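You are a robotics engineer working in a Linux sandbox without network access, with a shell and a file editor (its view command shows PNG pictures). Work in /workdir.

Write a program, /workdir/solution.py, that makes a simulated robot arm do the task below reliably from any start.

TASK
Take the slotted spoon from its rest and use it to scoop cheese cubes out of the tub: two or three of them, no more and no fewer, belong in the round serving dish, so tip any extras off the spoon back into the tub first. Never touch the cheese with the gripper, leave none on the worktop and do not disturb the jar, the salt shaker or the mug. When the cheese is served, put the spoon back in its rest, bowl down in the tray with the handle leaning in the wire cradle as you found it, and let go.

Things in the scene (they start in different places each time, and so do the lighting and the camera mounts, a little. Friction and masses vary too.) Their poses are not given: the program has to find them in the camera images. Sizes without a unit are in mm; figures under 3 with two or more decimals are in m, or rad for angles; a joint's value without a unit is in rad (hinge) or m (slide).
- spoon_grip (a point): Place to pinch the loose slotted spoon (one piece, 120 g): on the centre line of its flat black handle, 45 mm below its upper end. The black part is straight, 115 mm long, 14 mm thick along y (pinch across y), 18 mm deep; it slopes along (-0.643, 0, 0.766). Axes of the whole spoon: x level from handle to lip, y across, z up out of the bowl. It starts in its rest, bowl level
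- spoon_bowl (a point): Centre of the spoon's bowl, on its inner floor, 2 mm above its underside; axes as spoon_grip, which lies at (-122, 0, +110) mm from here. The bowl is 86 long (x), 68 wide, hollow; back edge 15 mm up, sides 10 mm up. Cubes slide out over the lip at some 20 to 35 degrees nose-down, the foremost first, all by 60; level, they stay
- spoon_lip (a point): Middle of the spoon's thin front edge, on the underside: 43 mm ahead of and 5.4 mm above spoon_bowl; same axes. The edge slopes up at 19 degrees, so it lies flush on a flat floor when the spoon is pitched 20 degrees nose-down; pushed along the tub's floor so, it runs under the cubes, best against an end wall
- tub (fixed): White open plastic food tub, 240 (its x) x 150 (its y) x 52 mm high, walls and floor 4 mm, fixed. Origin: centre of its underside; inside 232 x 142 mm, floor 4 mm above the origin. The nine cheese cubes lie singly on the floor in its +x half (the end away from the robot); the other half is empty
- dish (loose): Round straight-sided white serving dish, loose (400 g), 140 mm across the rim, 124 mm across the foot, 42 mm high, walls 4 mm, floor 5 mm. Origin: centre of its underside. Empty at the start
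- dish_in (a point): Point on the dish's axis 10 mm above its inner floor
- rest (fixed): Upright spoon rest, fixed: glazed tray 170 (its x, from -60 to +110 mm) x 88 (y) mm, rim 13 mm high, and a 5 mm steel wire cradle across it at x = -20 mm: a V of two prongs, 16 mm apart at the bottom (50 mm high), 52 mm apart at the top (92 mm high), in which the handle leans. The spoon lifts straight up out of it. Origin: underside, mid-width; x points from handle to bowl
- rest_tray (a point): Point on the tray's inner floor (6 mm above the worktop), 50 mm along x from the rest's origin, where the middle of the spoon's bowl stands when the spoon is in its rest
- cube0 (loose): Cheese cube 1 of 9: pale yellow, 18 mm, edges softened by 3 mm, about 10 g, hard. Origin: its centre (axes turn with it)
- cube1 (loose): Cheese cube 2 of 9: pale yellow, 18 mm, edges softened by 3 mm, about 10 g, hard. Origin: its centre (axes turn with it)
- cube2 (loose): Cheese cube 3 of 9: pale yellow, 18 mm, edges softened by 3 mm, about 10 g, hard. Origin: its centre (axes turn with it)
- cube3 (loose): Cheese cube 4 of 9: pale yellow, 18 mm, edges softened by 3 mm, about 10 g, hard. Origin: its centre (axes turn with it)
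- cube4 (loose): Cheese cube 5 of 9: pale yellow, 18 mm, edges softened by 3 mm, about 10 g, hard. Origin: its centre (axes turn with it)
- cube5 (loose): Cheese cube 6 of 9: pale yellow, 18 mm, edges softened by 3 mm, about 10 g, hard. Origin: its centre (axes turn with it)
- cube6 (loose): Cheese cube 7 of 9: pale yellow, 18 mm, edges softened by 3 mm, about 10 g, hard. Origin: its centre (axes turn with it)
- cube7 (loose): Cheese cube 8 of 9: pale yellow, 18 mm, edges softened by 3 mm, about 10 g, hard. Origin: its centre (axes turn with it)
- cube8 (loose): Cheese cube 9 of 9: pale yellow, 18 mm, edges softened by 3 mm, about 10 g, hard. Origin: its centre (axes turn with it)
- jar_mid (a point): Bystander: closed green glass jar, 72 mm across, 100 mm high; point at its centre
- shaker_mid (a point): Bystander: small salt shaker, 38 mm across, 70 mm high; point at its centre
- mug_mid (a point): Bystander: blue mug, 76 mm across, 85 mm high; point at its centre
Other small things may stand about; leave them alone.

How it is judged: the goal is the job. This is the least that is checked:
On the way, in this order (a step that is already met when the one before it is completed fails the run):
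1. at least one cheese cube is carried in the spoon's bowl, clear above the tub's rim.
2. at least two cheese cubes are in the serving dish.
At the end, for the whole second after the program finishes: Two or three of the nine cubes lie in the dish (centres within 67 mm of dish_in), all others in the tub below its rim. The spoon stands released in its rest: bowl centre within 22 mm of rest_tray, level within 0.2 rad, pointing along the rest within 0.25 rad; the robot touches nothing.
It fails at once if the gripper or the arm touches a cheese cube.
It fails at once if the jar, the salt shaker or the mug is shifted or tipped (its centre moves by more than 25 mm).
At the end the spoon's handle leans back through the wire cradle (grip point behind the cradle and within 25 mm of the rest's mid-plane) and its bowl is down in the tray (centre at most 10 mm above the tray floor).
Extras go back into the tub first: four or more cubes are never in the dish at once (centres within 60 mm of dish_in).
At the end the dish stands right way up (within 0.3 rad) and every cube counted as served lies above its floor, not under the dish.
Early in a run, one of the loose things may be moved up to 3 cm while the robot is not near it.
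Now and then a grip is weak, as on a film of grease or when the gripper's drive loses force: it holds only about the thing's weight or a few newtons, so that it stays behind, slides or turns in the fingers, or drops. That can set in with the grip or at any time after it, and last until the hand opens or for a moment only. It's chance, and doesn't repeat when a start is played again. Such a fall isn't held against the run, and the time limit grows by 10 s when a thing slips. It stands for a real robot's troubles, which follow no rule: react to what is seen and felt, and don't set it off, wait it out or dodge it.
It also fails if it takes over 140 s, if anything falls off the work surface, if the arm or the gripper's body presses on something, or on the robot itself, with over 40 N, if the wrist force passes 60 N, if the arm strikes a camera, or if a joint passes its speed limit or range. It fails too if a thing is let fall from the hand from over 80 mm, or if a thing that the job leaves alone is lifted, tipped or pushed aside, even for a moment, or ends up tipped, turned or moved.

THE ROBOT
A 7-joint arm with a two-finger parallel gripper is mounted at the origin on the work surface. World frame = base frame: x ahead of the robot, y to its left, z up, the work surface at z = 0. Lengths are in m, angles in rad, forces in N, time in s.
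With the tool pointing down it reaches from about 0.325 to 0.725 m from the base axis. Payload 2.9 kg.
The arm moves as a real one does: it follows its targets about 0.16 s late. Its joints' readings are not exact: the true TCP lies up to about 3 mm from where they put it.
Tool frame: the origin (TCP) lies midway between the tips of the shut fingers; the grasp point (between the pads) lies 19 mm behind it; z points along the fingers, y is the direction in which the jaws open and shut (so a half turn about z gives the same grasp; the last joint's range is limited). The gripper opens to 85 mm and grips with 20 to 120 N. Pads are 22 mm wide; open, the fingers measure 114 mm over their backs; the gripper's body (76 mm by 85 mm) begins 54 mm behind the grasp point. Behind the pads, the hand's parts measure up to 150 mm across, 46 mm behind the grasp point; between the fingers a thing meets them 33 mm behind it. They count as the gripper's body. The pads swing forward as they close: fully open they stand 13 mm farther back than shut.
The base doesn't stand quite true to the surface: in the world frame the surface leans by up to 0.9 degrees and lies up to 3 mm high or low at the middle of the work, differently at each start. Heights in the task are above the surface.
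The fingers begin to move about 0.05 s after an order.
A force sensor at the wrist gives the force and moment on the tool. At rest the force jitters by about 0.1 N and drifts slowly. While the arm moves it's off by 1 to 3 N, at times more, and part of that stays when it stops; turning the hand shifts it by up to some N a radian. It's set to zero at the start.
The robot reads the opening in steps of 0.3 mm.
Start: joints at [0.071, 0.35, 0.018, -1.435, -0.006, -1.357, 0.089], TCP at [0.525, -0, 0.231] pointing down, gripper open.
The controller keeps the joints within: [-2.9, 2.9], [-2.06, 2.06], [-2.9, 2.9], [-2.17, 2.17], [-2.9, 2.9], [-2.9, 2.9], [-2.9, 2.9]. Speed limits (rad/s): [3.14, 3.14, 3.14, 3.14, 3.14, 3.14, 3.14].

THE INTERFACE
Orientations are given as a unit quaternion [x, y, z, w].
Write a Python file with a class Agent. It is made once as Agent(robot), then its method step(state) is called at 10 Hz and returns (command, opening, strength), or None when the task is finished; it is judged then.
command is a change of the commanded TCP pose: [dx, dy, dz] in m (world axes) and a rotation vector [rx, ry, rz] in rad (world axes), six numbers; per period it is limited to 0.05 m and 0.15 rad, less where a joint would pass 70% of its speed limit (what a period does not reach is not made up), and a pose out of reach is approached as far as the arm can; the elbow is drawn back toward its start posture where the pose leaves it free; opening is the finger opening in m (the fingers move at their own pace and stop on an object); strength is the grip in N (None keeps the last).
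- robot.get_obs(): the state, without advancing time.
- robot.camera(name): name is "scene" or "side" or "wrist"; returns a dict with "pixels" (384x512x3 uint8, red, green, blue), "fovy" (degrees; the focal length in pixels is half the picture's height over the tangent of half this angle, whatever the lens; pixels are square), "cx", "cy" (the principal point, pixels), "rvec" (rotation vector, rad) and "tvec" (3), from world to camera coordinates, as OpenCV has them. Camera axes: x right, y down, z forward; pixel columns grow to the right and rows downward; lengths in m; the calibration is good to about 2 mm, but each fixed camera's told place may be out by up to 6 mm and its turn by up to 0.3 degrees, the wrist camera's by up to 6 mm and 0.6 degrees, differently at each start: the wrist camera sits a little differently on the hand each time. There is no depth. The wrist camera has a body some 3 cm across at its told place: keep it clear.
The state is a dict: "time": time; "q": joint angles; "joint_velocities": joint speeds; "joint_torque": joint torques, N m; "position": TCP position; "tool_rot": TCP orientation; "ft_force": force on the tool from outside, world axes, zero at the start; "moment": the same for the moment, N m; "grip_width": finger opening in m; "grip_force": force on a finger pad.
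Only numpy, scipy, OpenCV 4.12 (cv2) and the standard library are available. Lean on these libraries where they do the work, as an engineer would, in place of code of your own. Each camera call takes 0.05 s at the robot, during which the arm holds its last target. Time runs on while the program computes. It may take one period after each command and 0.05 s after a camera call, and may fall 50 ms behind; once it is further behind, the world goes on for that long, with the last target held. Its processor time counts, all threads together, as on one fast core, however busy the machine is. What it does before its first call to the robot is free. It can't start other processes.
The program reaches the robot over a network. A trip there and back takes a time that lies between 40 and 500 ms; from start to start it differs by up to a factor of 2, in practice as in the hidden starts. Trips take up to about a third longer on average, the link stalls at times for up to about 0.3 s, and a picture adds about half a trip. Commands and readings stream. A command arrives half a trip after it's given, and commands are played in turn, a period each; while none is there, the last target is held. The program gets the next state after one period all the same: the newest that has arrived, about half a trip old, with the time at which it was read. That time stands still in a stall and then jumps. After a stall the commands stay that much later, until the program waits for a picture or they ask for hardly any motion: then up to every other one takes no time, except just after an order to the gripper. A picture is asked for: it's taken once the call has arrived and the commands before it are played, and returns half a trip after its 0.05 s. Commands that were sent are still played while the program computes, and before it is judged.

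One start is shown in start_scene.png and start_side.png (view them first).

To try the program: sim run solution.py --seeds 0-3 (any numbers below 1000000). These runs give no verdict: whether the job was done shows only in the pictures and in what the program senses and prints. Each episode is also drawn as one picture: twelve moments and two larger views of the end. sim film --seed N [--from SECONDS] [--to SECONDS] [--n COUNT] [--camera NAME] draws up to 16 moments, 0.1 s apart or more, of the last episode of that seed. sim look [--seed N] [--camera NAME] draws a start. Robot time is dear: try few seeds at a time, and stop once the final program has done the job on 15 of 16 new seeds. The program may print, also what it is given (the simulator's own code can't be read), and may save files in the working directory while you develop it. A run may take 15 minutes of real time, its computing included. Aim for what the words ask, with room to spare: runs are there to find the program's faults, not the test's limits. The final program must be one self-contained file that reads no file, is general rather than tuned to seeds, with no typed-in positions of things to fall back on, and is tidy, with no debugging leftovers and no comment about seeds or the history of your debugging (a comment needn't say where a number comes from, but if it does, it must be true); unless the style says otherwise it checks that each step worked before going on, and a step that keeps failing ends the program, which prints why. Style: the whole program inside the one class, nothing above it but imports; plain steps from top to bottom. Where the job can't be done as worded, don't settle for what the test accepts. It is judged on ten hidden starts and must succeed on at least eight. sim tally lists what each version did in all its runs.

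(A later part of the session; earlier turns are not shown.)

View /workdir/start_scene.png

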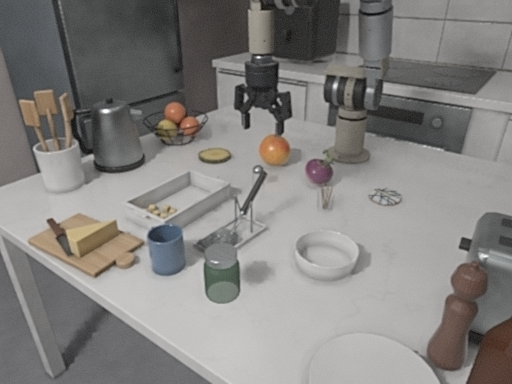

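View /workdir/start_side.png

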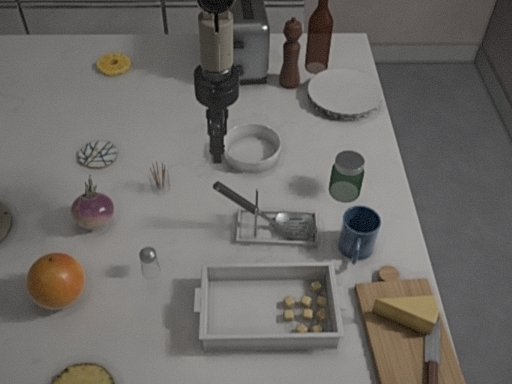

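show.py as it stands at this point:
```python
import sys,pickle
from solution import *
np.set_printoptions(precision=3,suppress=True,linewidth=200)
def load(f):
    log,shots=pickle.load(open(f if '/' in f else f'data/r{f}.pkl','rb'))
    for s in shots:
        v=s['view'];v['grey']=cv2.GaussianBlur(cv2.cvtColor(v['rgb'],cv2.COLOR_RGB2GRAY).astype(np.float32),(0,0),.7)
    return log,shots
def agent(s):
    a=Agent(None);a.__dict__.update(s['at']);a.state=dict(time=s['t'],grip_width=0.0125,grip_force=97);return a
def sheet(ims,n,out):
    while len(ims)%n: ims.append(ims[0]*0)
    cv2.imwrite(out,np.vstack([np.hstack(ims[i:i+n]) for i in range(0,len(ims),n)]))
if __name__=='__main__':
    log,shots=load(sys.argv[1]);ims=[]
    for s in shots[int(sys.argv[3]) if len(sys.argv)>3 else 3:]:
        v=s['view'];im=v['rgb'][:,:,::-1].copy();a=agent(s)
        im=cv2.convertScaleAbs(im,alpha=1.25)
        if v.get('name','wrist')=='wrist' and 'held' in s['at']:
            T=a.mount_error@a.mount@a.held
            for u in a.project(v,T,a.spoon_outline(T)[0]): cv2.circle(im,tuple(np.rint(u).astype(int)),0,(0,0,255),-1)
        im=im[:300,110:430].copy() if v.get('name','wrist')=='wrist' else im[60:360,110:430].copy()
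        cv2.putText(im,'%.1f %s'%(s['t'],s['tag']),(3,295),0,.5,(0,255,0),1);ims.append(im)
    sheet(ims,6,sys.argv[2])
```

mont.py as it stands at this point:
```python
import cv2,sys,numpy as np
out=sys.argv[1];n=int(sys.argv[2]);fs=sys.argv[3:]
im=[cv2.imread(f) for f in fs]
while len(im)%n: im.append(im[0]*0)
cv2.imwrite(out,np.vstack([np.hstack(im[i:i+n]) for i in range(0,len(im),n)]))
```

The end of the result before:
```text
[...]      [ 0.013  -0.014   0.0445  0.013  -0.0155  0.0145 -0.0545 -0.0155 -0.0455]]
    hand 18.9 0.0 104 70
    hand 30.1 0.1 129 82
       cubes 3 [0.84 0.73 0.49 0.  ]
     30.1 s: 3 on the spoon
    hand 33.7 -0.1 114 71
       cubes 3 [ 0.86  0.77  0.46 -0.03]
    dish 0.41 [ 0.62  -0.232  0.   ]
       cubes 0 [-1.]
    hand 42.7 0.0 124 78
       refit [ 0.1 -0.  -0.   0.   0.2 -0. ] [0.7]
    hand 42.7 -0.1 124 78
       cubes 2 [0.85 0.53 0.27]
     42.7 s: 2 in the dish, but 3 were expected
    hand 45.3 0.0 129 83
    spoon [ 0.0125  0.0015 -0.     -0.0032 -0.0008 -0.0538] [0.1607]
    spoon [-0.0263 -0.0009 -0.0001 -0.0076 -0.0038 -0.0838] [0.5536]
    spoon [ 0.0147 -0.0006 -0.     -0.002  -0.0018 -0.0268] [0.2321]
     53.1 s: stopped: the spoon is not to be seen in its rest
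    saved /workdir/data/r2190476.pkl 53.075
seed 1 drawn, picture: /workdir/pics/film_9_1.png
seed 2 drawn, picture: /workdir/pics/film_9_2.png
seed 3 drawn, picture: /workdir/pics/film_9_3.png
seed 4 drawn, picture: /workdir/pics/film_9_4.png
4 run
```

```bash
cd /workdir; python3 show.py 2190476 a.png 4;python3 show.py 2190468 b.png 4; python3 mont.py a.png 1 a.png b.png; python3 - <<'E'
from show import *
for f in ('2190476','2190515','2190468'):
    log,shots=load(f);a=agent(shots[-1]);print(f)
    for s in log:
        if s['held'] is None: continue
        e=np.linalg.norm(s['ft_force'])
        if e>7.5 or abs(s['joint_velocities']).max()>1.5 or abs(s['q'][3])>2.165:
            a.state=s;lip=lambda T:a.apply(np.linalg.inv(a.tub if s['time']<34 else a.rest)@T@s['held'],a.LIP)*1000
            print('%.2f'%s['time'],lip(s['target']).round(1),lip(a.tool()).round(1),s['ft_force'].round(1),s['q'].round(2),abs(s['joint_velocities']).max().round(1))
E
```

View /workdir/a.png

View /workdir/pics/film_9_4.png

```text
2190476
23.45 [34.  17.   5.2] [13.7 17.4  4.2] [-2.1  0.5  8.5] [ 0.53  0.52  0.05 -1.39 -0.04 -1.24  0.84] 0.0
23.52 [37.5 17.   5.2] [14.3 17.7  4.1] [-2.7  0.6  9.3] [ 0.53  0.52  0.05 -1.39 -0.04 -1.24  0.83] 0.1
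23.67 [41.  17.   5.3] [18.8 18.   4.2] [-2.6  0.3  8.5] [ 0.52  0.53  0.05 -1.37 -0.04 -1.24  0.83] 0.1
23.75 [44.5 17.   5.4] [22.2 18.3  4.2] [-2.1  0.6  8.4] [ 0.52  0.53  0.05 -1.37 -0.04 -1.25  0.83] 0.1
23.88 [48.  17.   5.4] [26.9 18.2  4.3] [-1.9  0.8  8.2] [ 0.52  0.54  0.05 -1.36 -0.04 -1.25  0.82] 0.1
23.98 [51.5 17.   5.5] [30.3 18.1  4.2] [-2.2  0.4  7.9] [ 0.51  0.55  0.05 -1.35 -0.04 -1.25  0.82] 0.1
24.07 [55.  17.   5.6] [33.2 18.2  4.2] [-1.7  0.6  8.5] [ 0.51  0.55  0.05 -1.34 -0.04 -1.26  0.81] 0.1
24.16 [58.5 17.   5.6] [36.1 18.4  4.2] [-1.8  0.5  8.4] [ 0.5   0.56  0.05 -1.33 -0.04 -1.26  0.81] 0.1
24.23 [62.  17.   5.7] [38.3 18.5  4.2] [-2.3  0.8  8.5] [ 0.5   0.56  0.05 -1.32 -0.04 -1.26  0.81] 0.1
24.35 [65.5 17.   5.7] [42.7 18.6  4.1] [-1.9  0.6  7.6] [ 0.49  0.57  0.05 -1.31 -0.04 -1.27  0.8 ] 0.1
24.48 [69.  17.   5.8] [47.  18.6  4.2] [-1.7  0.7  7.5] [ 0.49  0.58  0.05 -1.3  -0.04 -1.27  0.8 ] 0.1
24.58 [72.5 17.   5.8] [50.8 18.6  4.2] [-2.1  1.1  7.5] [ 0.48  0.58  0.06 -1.29 -0.04 -1.28  0.8 ] 0.1
24.66 [76.  17.   5.9] [53.4 18.6  4.2] [-1.9  1.2  7.6] [ 0.48  0.59  0.06 -1.28 -0.04 -1.28  0.79] 0.1
24.76 [79.5 17.   6. ] [56.8 18.6  4.2] [-1.4  0.8  7.6] [ 0.47  0.59  0.06 -1.27 -0.04 -1.28  0.79] 0.1
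24.86 [83. 17.  6.] [60.3 18.7  4.2] [-2.1  0.5  7.6] [ 0.47  0.6   0.06 -1.26 -0.05 -1.29  0.79] 0.1
24.93 [86.5 17.   6.1] [62.9 18.6  4.2] [-2.1  0.2  7.2] [ 0.47  0.6   0.06 -1.25 -0.05 -1.29  0.78] 0.1
27.33 [112.1  17.   16.7] [111.2  18.3   4.1] [-1.7  0.6  7.9] [ 0.4   0.7   0.1  -1.09 -0.08 -1.36  0.74] 0.1
27.47 [111.9  17.   18.9] [112.9  18.5   3.7] [-1.9  0.2  8.3] [ 0.41  0.69  0.09 -1.12 -0.08 -1.33  0.75] 0.3
31.78 [  98.1 -185.1  129.8] [ 96.5 -65.5 130.1] [-0.4  0.7 -1.9] [ 0.77  0.15 -0.29 -1.96 -0.4  -0.62  0.78] 1.7
31.89 [  98.4 -208.   129.8] [ 97.2 -86.7 129.7] [ 0.4  0.4 -2.9] [ 0.7   0.12 -0.29 -1.98 -0.32 -0.61  0.59] 1.8
32.00 [  98.8 -230.9  129.9] [  97.2 -105.3  129.3] [ 1.  -0.5 -0.7] [ 0.63  0.09 -0.3  -1.98 -0.22 -0.61  0.38] 2.0
32.10 [  99.2 -253.3  129.9] [  95.2 -125.   124.8] [-0.3 -0.9 -2.6] [ 0.55  0.07 -0.31 -1.98 -0.11 -0.62  0.18] 2.1
32.20 [  99.5 -275.2  129.9] [  95.  -144.4  123. ] [ 0.3  0.7 -1.9] [ 0.47  0.07 -0.32 -1.96 -0.   -0.64 -0.04] 2.2
32.30 [  99.9 -296.1  129.9] [  95.8 -163.5  125. ] [ 1.2 -0.1 -1.7] [ 0.39  0.07 -0.34 -1.93  0.1  -0.69 -0.26] 2.2
32.37 [ 100.2 -315.9  129.9] [  96.2 -176.8  125.1] [ 0.8 -0.7 -1. ] [ 0.33  0.08 -0.35 -1.9   0.17 -0.72 -0.4 ] 2.1
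32.48 [ 100.5 -334.3  129.9] [  96.7 -199.6  124.8] [-0.1  0.5 -2.6] [ 0.22  0.12 -0.36 -1.85  0.28 -0.8  -0.64] 2.0
32.53 [ 100.8 -351.1  130. ] [  97.3 -210.1  124.8] [-1.5 -0.2 -2.4] [ 0.17  0.13 -0.36 -1.82  0.32 -0.83 -0.74] 1.9
32.67 [ 101. -366.  130.] [  99.3 -243.1  125.5] [ 0.4  0.  -1.9] [ 0.02  0.19 -0.36 -1.73  0.41 -0.95 -0.99] 1.6
46.92 [105.7  -1.8  27.5] [105.1  12.1  58.5] [-32.3   2.5  36.5] [ 0.25  0.21 -0.05 -2.01 -0.25 -0.49  0.45] 0.1
46.99 [105.8  -1.8  24.9] [105.7   9.7  58. ] [-11.   -3.4   6.3] [ 0.25  0.21 -0.06 -2.01 -0.25 -0.48  0.45] 0.5
47.20 [105.6  -1.9  39.6] [105.5  -0.8  39.5] [-3.2 -7.   3.7] [ 0.26  0.25 -0.09 -2.03 -0.26 -0.44  0.47] 0.1
47.27 [105.6  -1.9  39.6] [105.2  -2.1  35.7] [-4.4 -8.6  4.9] [ 0.26  0.25 -0.09 -2.03 -0.26 -0.43  0.48] 0.1
47.40 [105.6  -1.9  39.6] [105.   -4.5  29.2] [ -5.8 -10.4   7. ] [ 0.27  0.27 -0.11 -2.04 -0.27 -0.41  0.48] 0.1
47.52 [105.6  -1.9  39.6] [104.7  -6.3  25. ] [ -6.5 -11.7   7.1] [ 0.28  0.28 -0.12 -2.04 -0.27 -0.4   0.48] 0.1
47.59 [105.6  -1.9  39.6] [104.7  -7.   23.3] [ -5.6 -11.7   6. ] [ 0.28  0.28 -0.12 -2.04 -0.27 -0.39  0.48] 0.1
47.68 [105.6  -1.9  39.6] [104.   -6.4  22.9] [ -0.1 -11.2   0.9] [ 0.28  0.28 -0.12 -2.04 -0.26 -0.39  0.48] 0.1
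2190515
24.61 [39.  21.   3.8] [15.7 21.2  2.5] [-2.8 -0.1  9.2] [ 0.57  0.44  0.02 -1.52 -0.01 -1.18  0.83] 0.1
24.69 [42.5 21.   3.8] [17.7 21.4  2.6] [-2.4 -0.5  8.6] [ 0.57  0.44  0.02 -1.51 -0.01 -1.19  0.83] 0.1
24.79 [46.  21.   3.9] [20.9 21.4  2.6] [-2.4 -0.   8.2] [ 0.56  0.45  0.02 -1.5  -0.01 -1.19  0.82] 0.1
24.85 [49.5 21.   3.9] [23.1 21.5  2.7] [-2.3  0.2  8.1] [ 0.56  0.45  0.02 -1.5  -0.01 -1.19  0.82] 0.1
24.93 [53. 21.  4.] [25.8 21.4  2.7] [-2.1  0.4  7.9] [ 0.56  0.46  0.02 -1.49 -0.01 -1.19  0.82] 0.1
25.06 [56.5 21.   4.1] [30.6 21.1  2.7] [-2.4  0.3  7.6] [ 0.55  0.46  0.02 -1.48 -0.01 -1.2   0.81] 0.1
25.13 [60.  21.   4.1] [33.3 20.9  2.7] [-2.   0.4  7.7] [ 0.55  0.47  0.02 -1.47 -0.01 -1.2   0.81] 0.1
25.38 [67.  21.   4.2] [41.7 20.5  2.7] [-2.4 -0.2  7.8] [ 0.53  0.48  0.02 -1.45 -0.01 -1.21  0.8 ] 0.1
25.52 [70.5 21.   4.3] [45.5 20.6  2.7] [-2.6 -0.   8.3] [ 0.53  0.49  0.02 -1.44 -0.01 -1.21  0.8 ] 0.1
25.58 [74.  21.   4.4] [47.5 20.8  2.7] [-2.2 -0.   8.4] [ 0.53  0.49  0.02 -1.44 -0.01 -1.21  0.79] 0.1
25.68 [77.5 21.   4.4] [50.7 21.1  2.7] [-2.4 -0.1  8.5] [ 0.52  0.5   0.02 -1.43 -0.01 -1.22  0.79] 0.1
25.75 [81.  21.   4.5] [52.9 21.2  2.7] [-2.2 -0.2  8.6] [ 0.52  0.5   0.02 -1.42 -0.01 -1.22  0.79] 0.1
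25.84 [84.5 21.   4.5] [56.1 21.3  2.8] [-2.4  0.2  8. ] [ 0.51  0.51  0.03 -1.41 -0.01 -1.22  0.78] 0.1
26.01 [88.  21.   4.6] [61.9 21.3  2.8] [-2.1  0.2  8. ] [ 0.5   0.52  0.03 -1.4  -0.01 -1.23  0.78] 0.1
26.09 [91.5 21.   4.7] [64.8 21.4  2.9] [-2.2 -0.2  7.9] [ 0.5   0.52  0.03 -1.39 -0.01 -1.23  0.77] 0.1
26.21 [96.  21.   4.7] [68.9 21.3  2.8] [-2.3  0.1  7.7] [ 0.49  0.53  0.03 -1.38 -0.01 -1.24  0.77] 0.1
26.31 [98.1 21.   4.8] [72.3 21.3  2.9] [-2.6 -0.2  7.1] [ 0.49  0.53  0.03 -1.37 -0.01 -1.24  0.77] 0.1
26.56 [104.5  21.    4.9] [81.  21.4  2.9] [-2.6 -0.2  7.5] [ 0.48  0.55  0.04 -1.34 -0.02 -1.25  0.76] 0.1
26.62 [106.6  21.    5. ] [83.2 21.4  2.9] [-2.3 -0.1  7.4] [ 0.47  0.55  0.04 -1.34 -0.02 -1.25  0.76] 0.1
28.36 [111.9  21.   17.5] [111.9  21.1   2.4] [-2.4  0.  10.2] [ 0.43  0.6   0.06 -1.26 -0.04 -1.28  0.74] 0.2
33.08 [ 117.2 -202.1  130. ] [102.7 -60.6 129.8] [-0.7 -0.5 -2. ] [ 0.85  0.08 -0.34 -2.04 -0.42 -0.62  0.81] 1.8
33.18 [ 119.5 -224.1  130. ] [104.6 -80.6 128.9] [ 0.4 -0.9 -1.7] [ 0.79  0.05 -0.36 -2.05 -0.33 -0.61  0.6 ] 2.1
33.29 [ 121.7 -245.4  130. ] [ 103.9 -101.4  124.1] [-1.  -0.5 -3.5] [ 0.72  0.03 -0.39 -2.05 -0.21 -0.61  0.37] 2.1
33.41 [ 123.9 -266.   130. ] [ 105.6 -121.   122.8] [ 0.1  0.1 -2.5] [ 0.65  0.03 -0.42 -2.02 -0.08 -0.62  0.11] 2.2
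33.49 [ 125.9 -285.6  130. ] [ 107.3 -135.   124.1] [ 0.3 -0.5 -0.3] [ 0.6   0.03 -0.44 -2.    0.01 -0.65 -0.07] 2.2
33.56 [ 127.8 -303.8  130. ] [ 108.3 -146.3  123.6] [-0.6 -0.2 -1.3] [ 0.55  0.04 -0.46 -1.97  0.09 -0.67 -0.21] 2.2
33.67 [ 129.5 -320.5  130. ] [ 110.2 -165.4  122.5] [-0.7  0.4 -1.1] [ 0.46  0.07 -0.49 -1.93  0.21 -0.73 -0.45] 2.2
33.78 [ 131.  -335.3  130. ] [ 113.2 -187.4  121.9] [-1.8 -0.2 -1.9] [ 0.34  0.12 -0.5  -1.86  0.32 -0.81 -0.71] 2.1
33.89 [ 132.3 -348.   130. ] [ 117.  -210.6  122.5] [-1.9 -1.1 -1.4] [ 0.21  0.17 -0.5  -1.79  0.41 -0.9  -0.92] 1.8
48.91 [106.9  -1.4  23.6] [99.3 20.3 23.7] [-9.3  4.6  7.8] [ 0.5   0.25 -0.19 -2.15 -0.53 -0.39  1.01] 0.1
49.01 [106.9  -1.4  23.6] [101.5  21.8  23.8] [-3.5  2.5  6.5] [ 0.51  0.26 -0.21 -2.15 -0.53 -0.37  1.01] 0.1
49.11 [106.9  -1.4  23.6] [102.2  22.4  23.5] [-2.4  3.   7.9] [ 0.52  0.26 -0.22 -2.15 -0.53 -0.37  1.01] 0.1
49.22 [106.9  -1.4  23.6] [102.2  22.5  23. ] [-2.1  2.8 10.2] [ 0.53  0.26 -0.23 -2.15 -0.53 -0.36  1.01] 0.1
49.33 [106.9  -1.4  23.6] [102.3  22.6  22.7] [-3.2  2.9 11.6] [ 0.53  0.27 -0.23 -2.15 -0.52 -0.36  1.  ] 0.1
49.39 [106.9  -1.4  23.6] [102.4  22.6  22.6] [-3.3  2.9 11.9] [ 0.54  0.27 -0.24 -2.15 -0.52 -0.36  1.  ] 0.1
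2190468
53.78 [105.1  -1.5  18.6] [105.7  -1.7  18.2] [-4.  -1.2  7.5] [ 0.82  0.4  -0.22 -1.94 -0.42 -0.46  0.97] 0.0
53.92 [105.1  -1.5  18.6] [105.7  -1.9  18.1] [-6.8 -1.7 11.3] [ 0.82  0.4  -0.23 -1.94 -0.41 -0.46  0.97] 0.0
54.04 [105.1  -1.5  18.6] [105.7  -2.2  18.1] [-9.2 -2.1 14.4] [ 0.83  0.4  -0.23 -1.94 -0.41 -0.46  0.97] 0.0
54.14 [105.1  -1.5  18.6] [105.7  -2.5  18.1] [-8.9 -2.2 13.9] [ 0.83  0.4  -0.24 -1.94 -0.41 -0.46  0.97] 0.0
54.19 [105.1  -1.5  18.6] [105.7  -2.5  18.2] [-6.6 -2.  10.2] [ 0.83  0.4  -0.24 -1.94 -0.4  -0.46  0.97] 0.0
```

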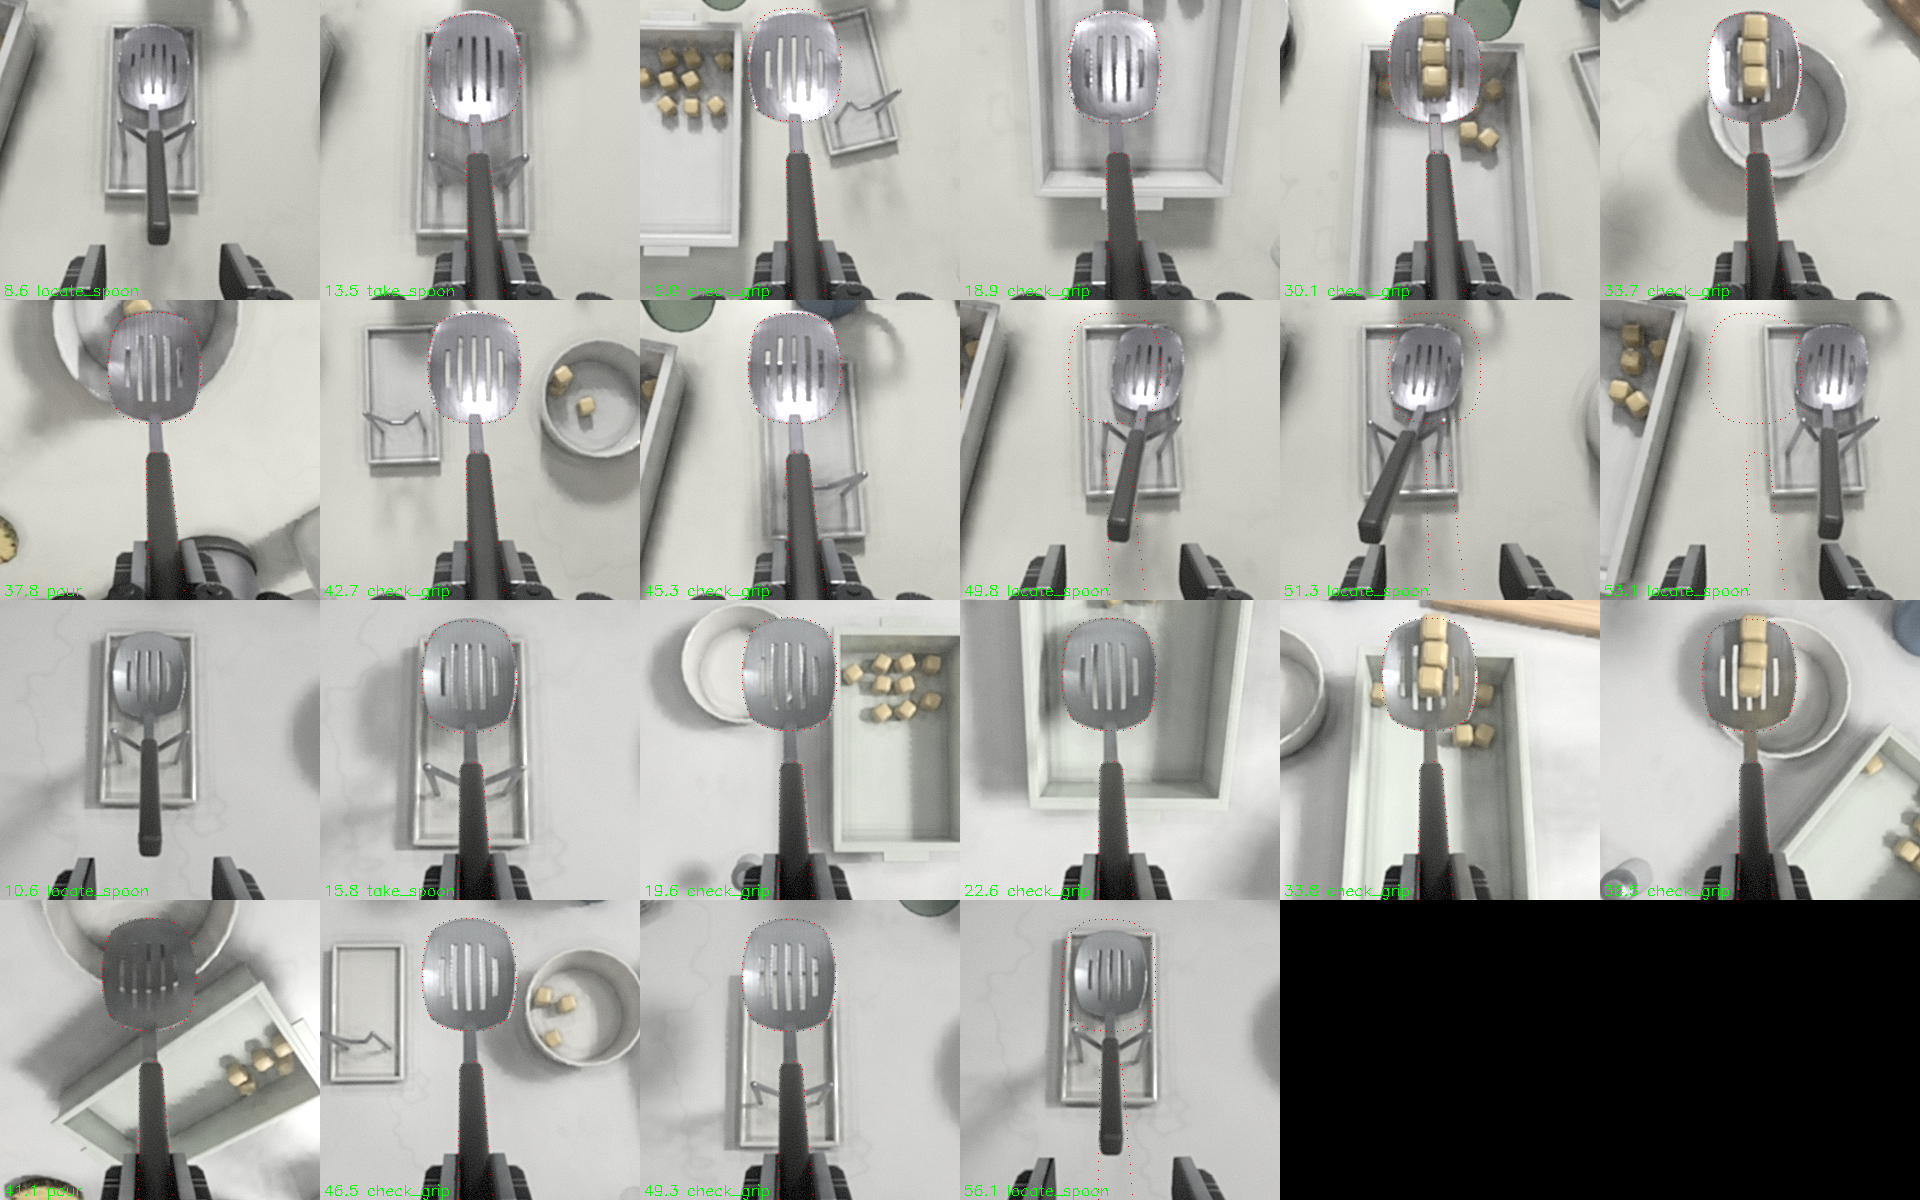

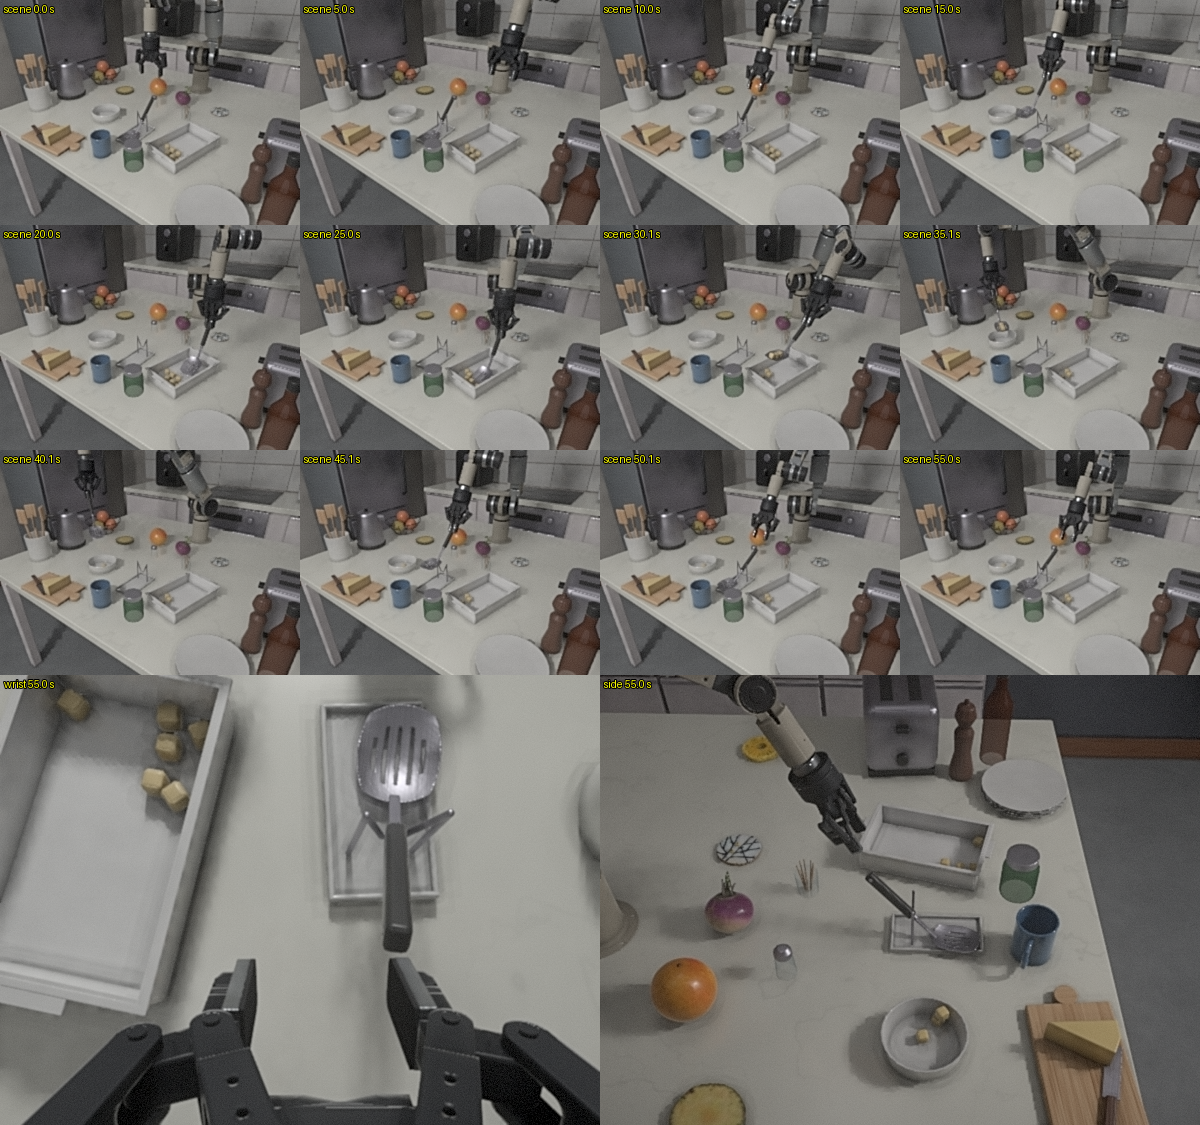

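```bash
cd /workdir; cat > off3.py <<'E'
from show import *
ims=[]
for f in ('2190476','2190515','2190468','2190562'):
    log,shots=load(f)
    for k,s in enumerate(shots):
        if s['tag']=='pour':break
    for s,fr in ((shots[k+1],'dish'),(shots[k-1],None)):
        a=agent(s);v=s['view'];m=a.project(v,a.camera(v)@a.dish if fr else a.mount_error@a.mount@a.held,np.array([0,0,.014]))
        M=np.array([[3,0,225-3*m[0]],[0,3,225-3*m[1]]]);im=cv2.warpAffine(v['rgb'][:,:,::-1],M,(450,450),flags=cv2.INTER_CUBIC)
        rgb=cv2.GaussianBlur(v["rgb"].astype(np.float32),(0,0),0.8);y=cv2.warpAffine((rgb[...,:2].min(2)-rgb[...,2])/(rgb.mean(2)+10),M,(450,450))
        for t,c in((.135,(0,255,0)),(.1,(0,0,255))):cv2.drawContours(im,cv2.findContours((y>t).astype(np.uint8),1,1)[0],-1,c,1)
        ims.append(im);print(np.median(y),np.median(y[y>.135]))
sheet(ims,4,'a.png')
E
python3 off3.py
```

View /workdir/a.png

```text
0.035723135 0.18250537
0.01837327 0.19602297
0.017752051 0.19424608
0.01735374 0.20692387
0.021562286 0.17593123
0.025409874 0.20201924
0.02975773 0.20033151
0.025724169 0.21617247
```

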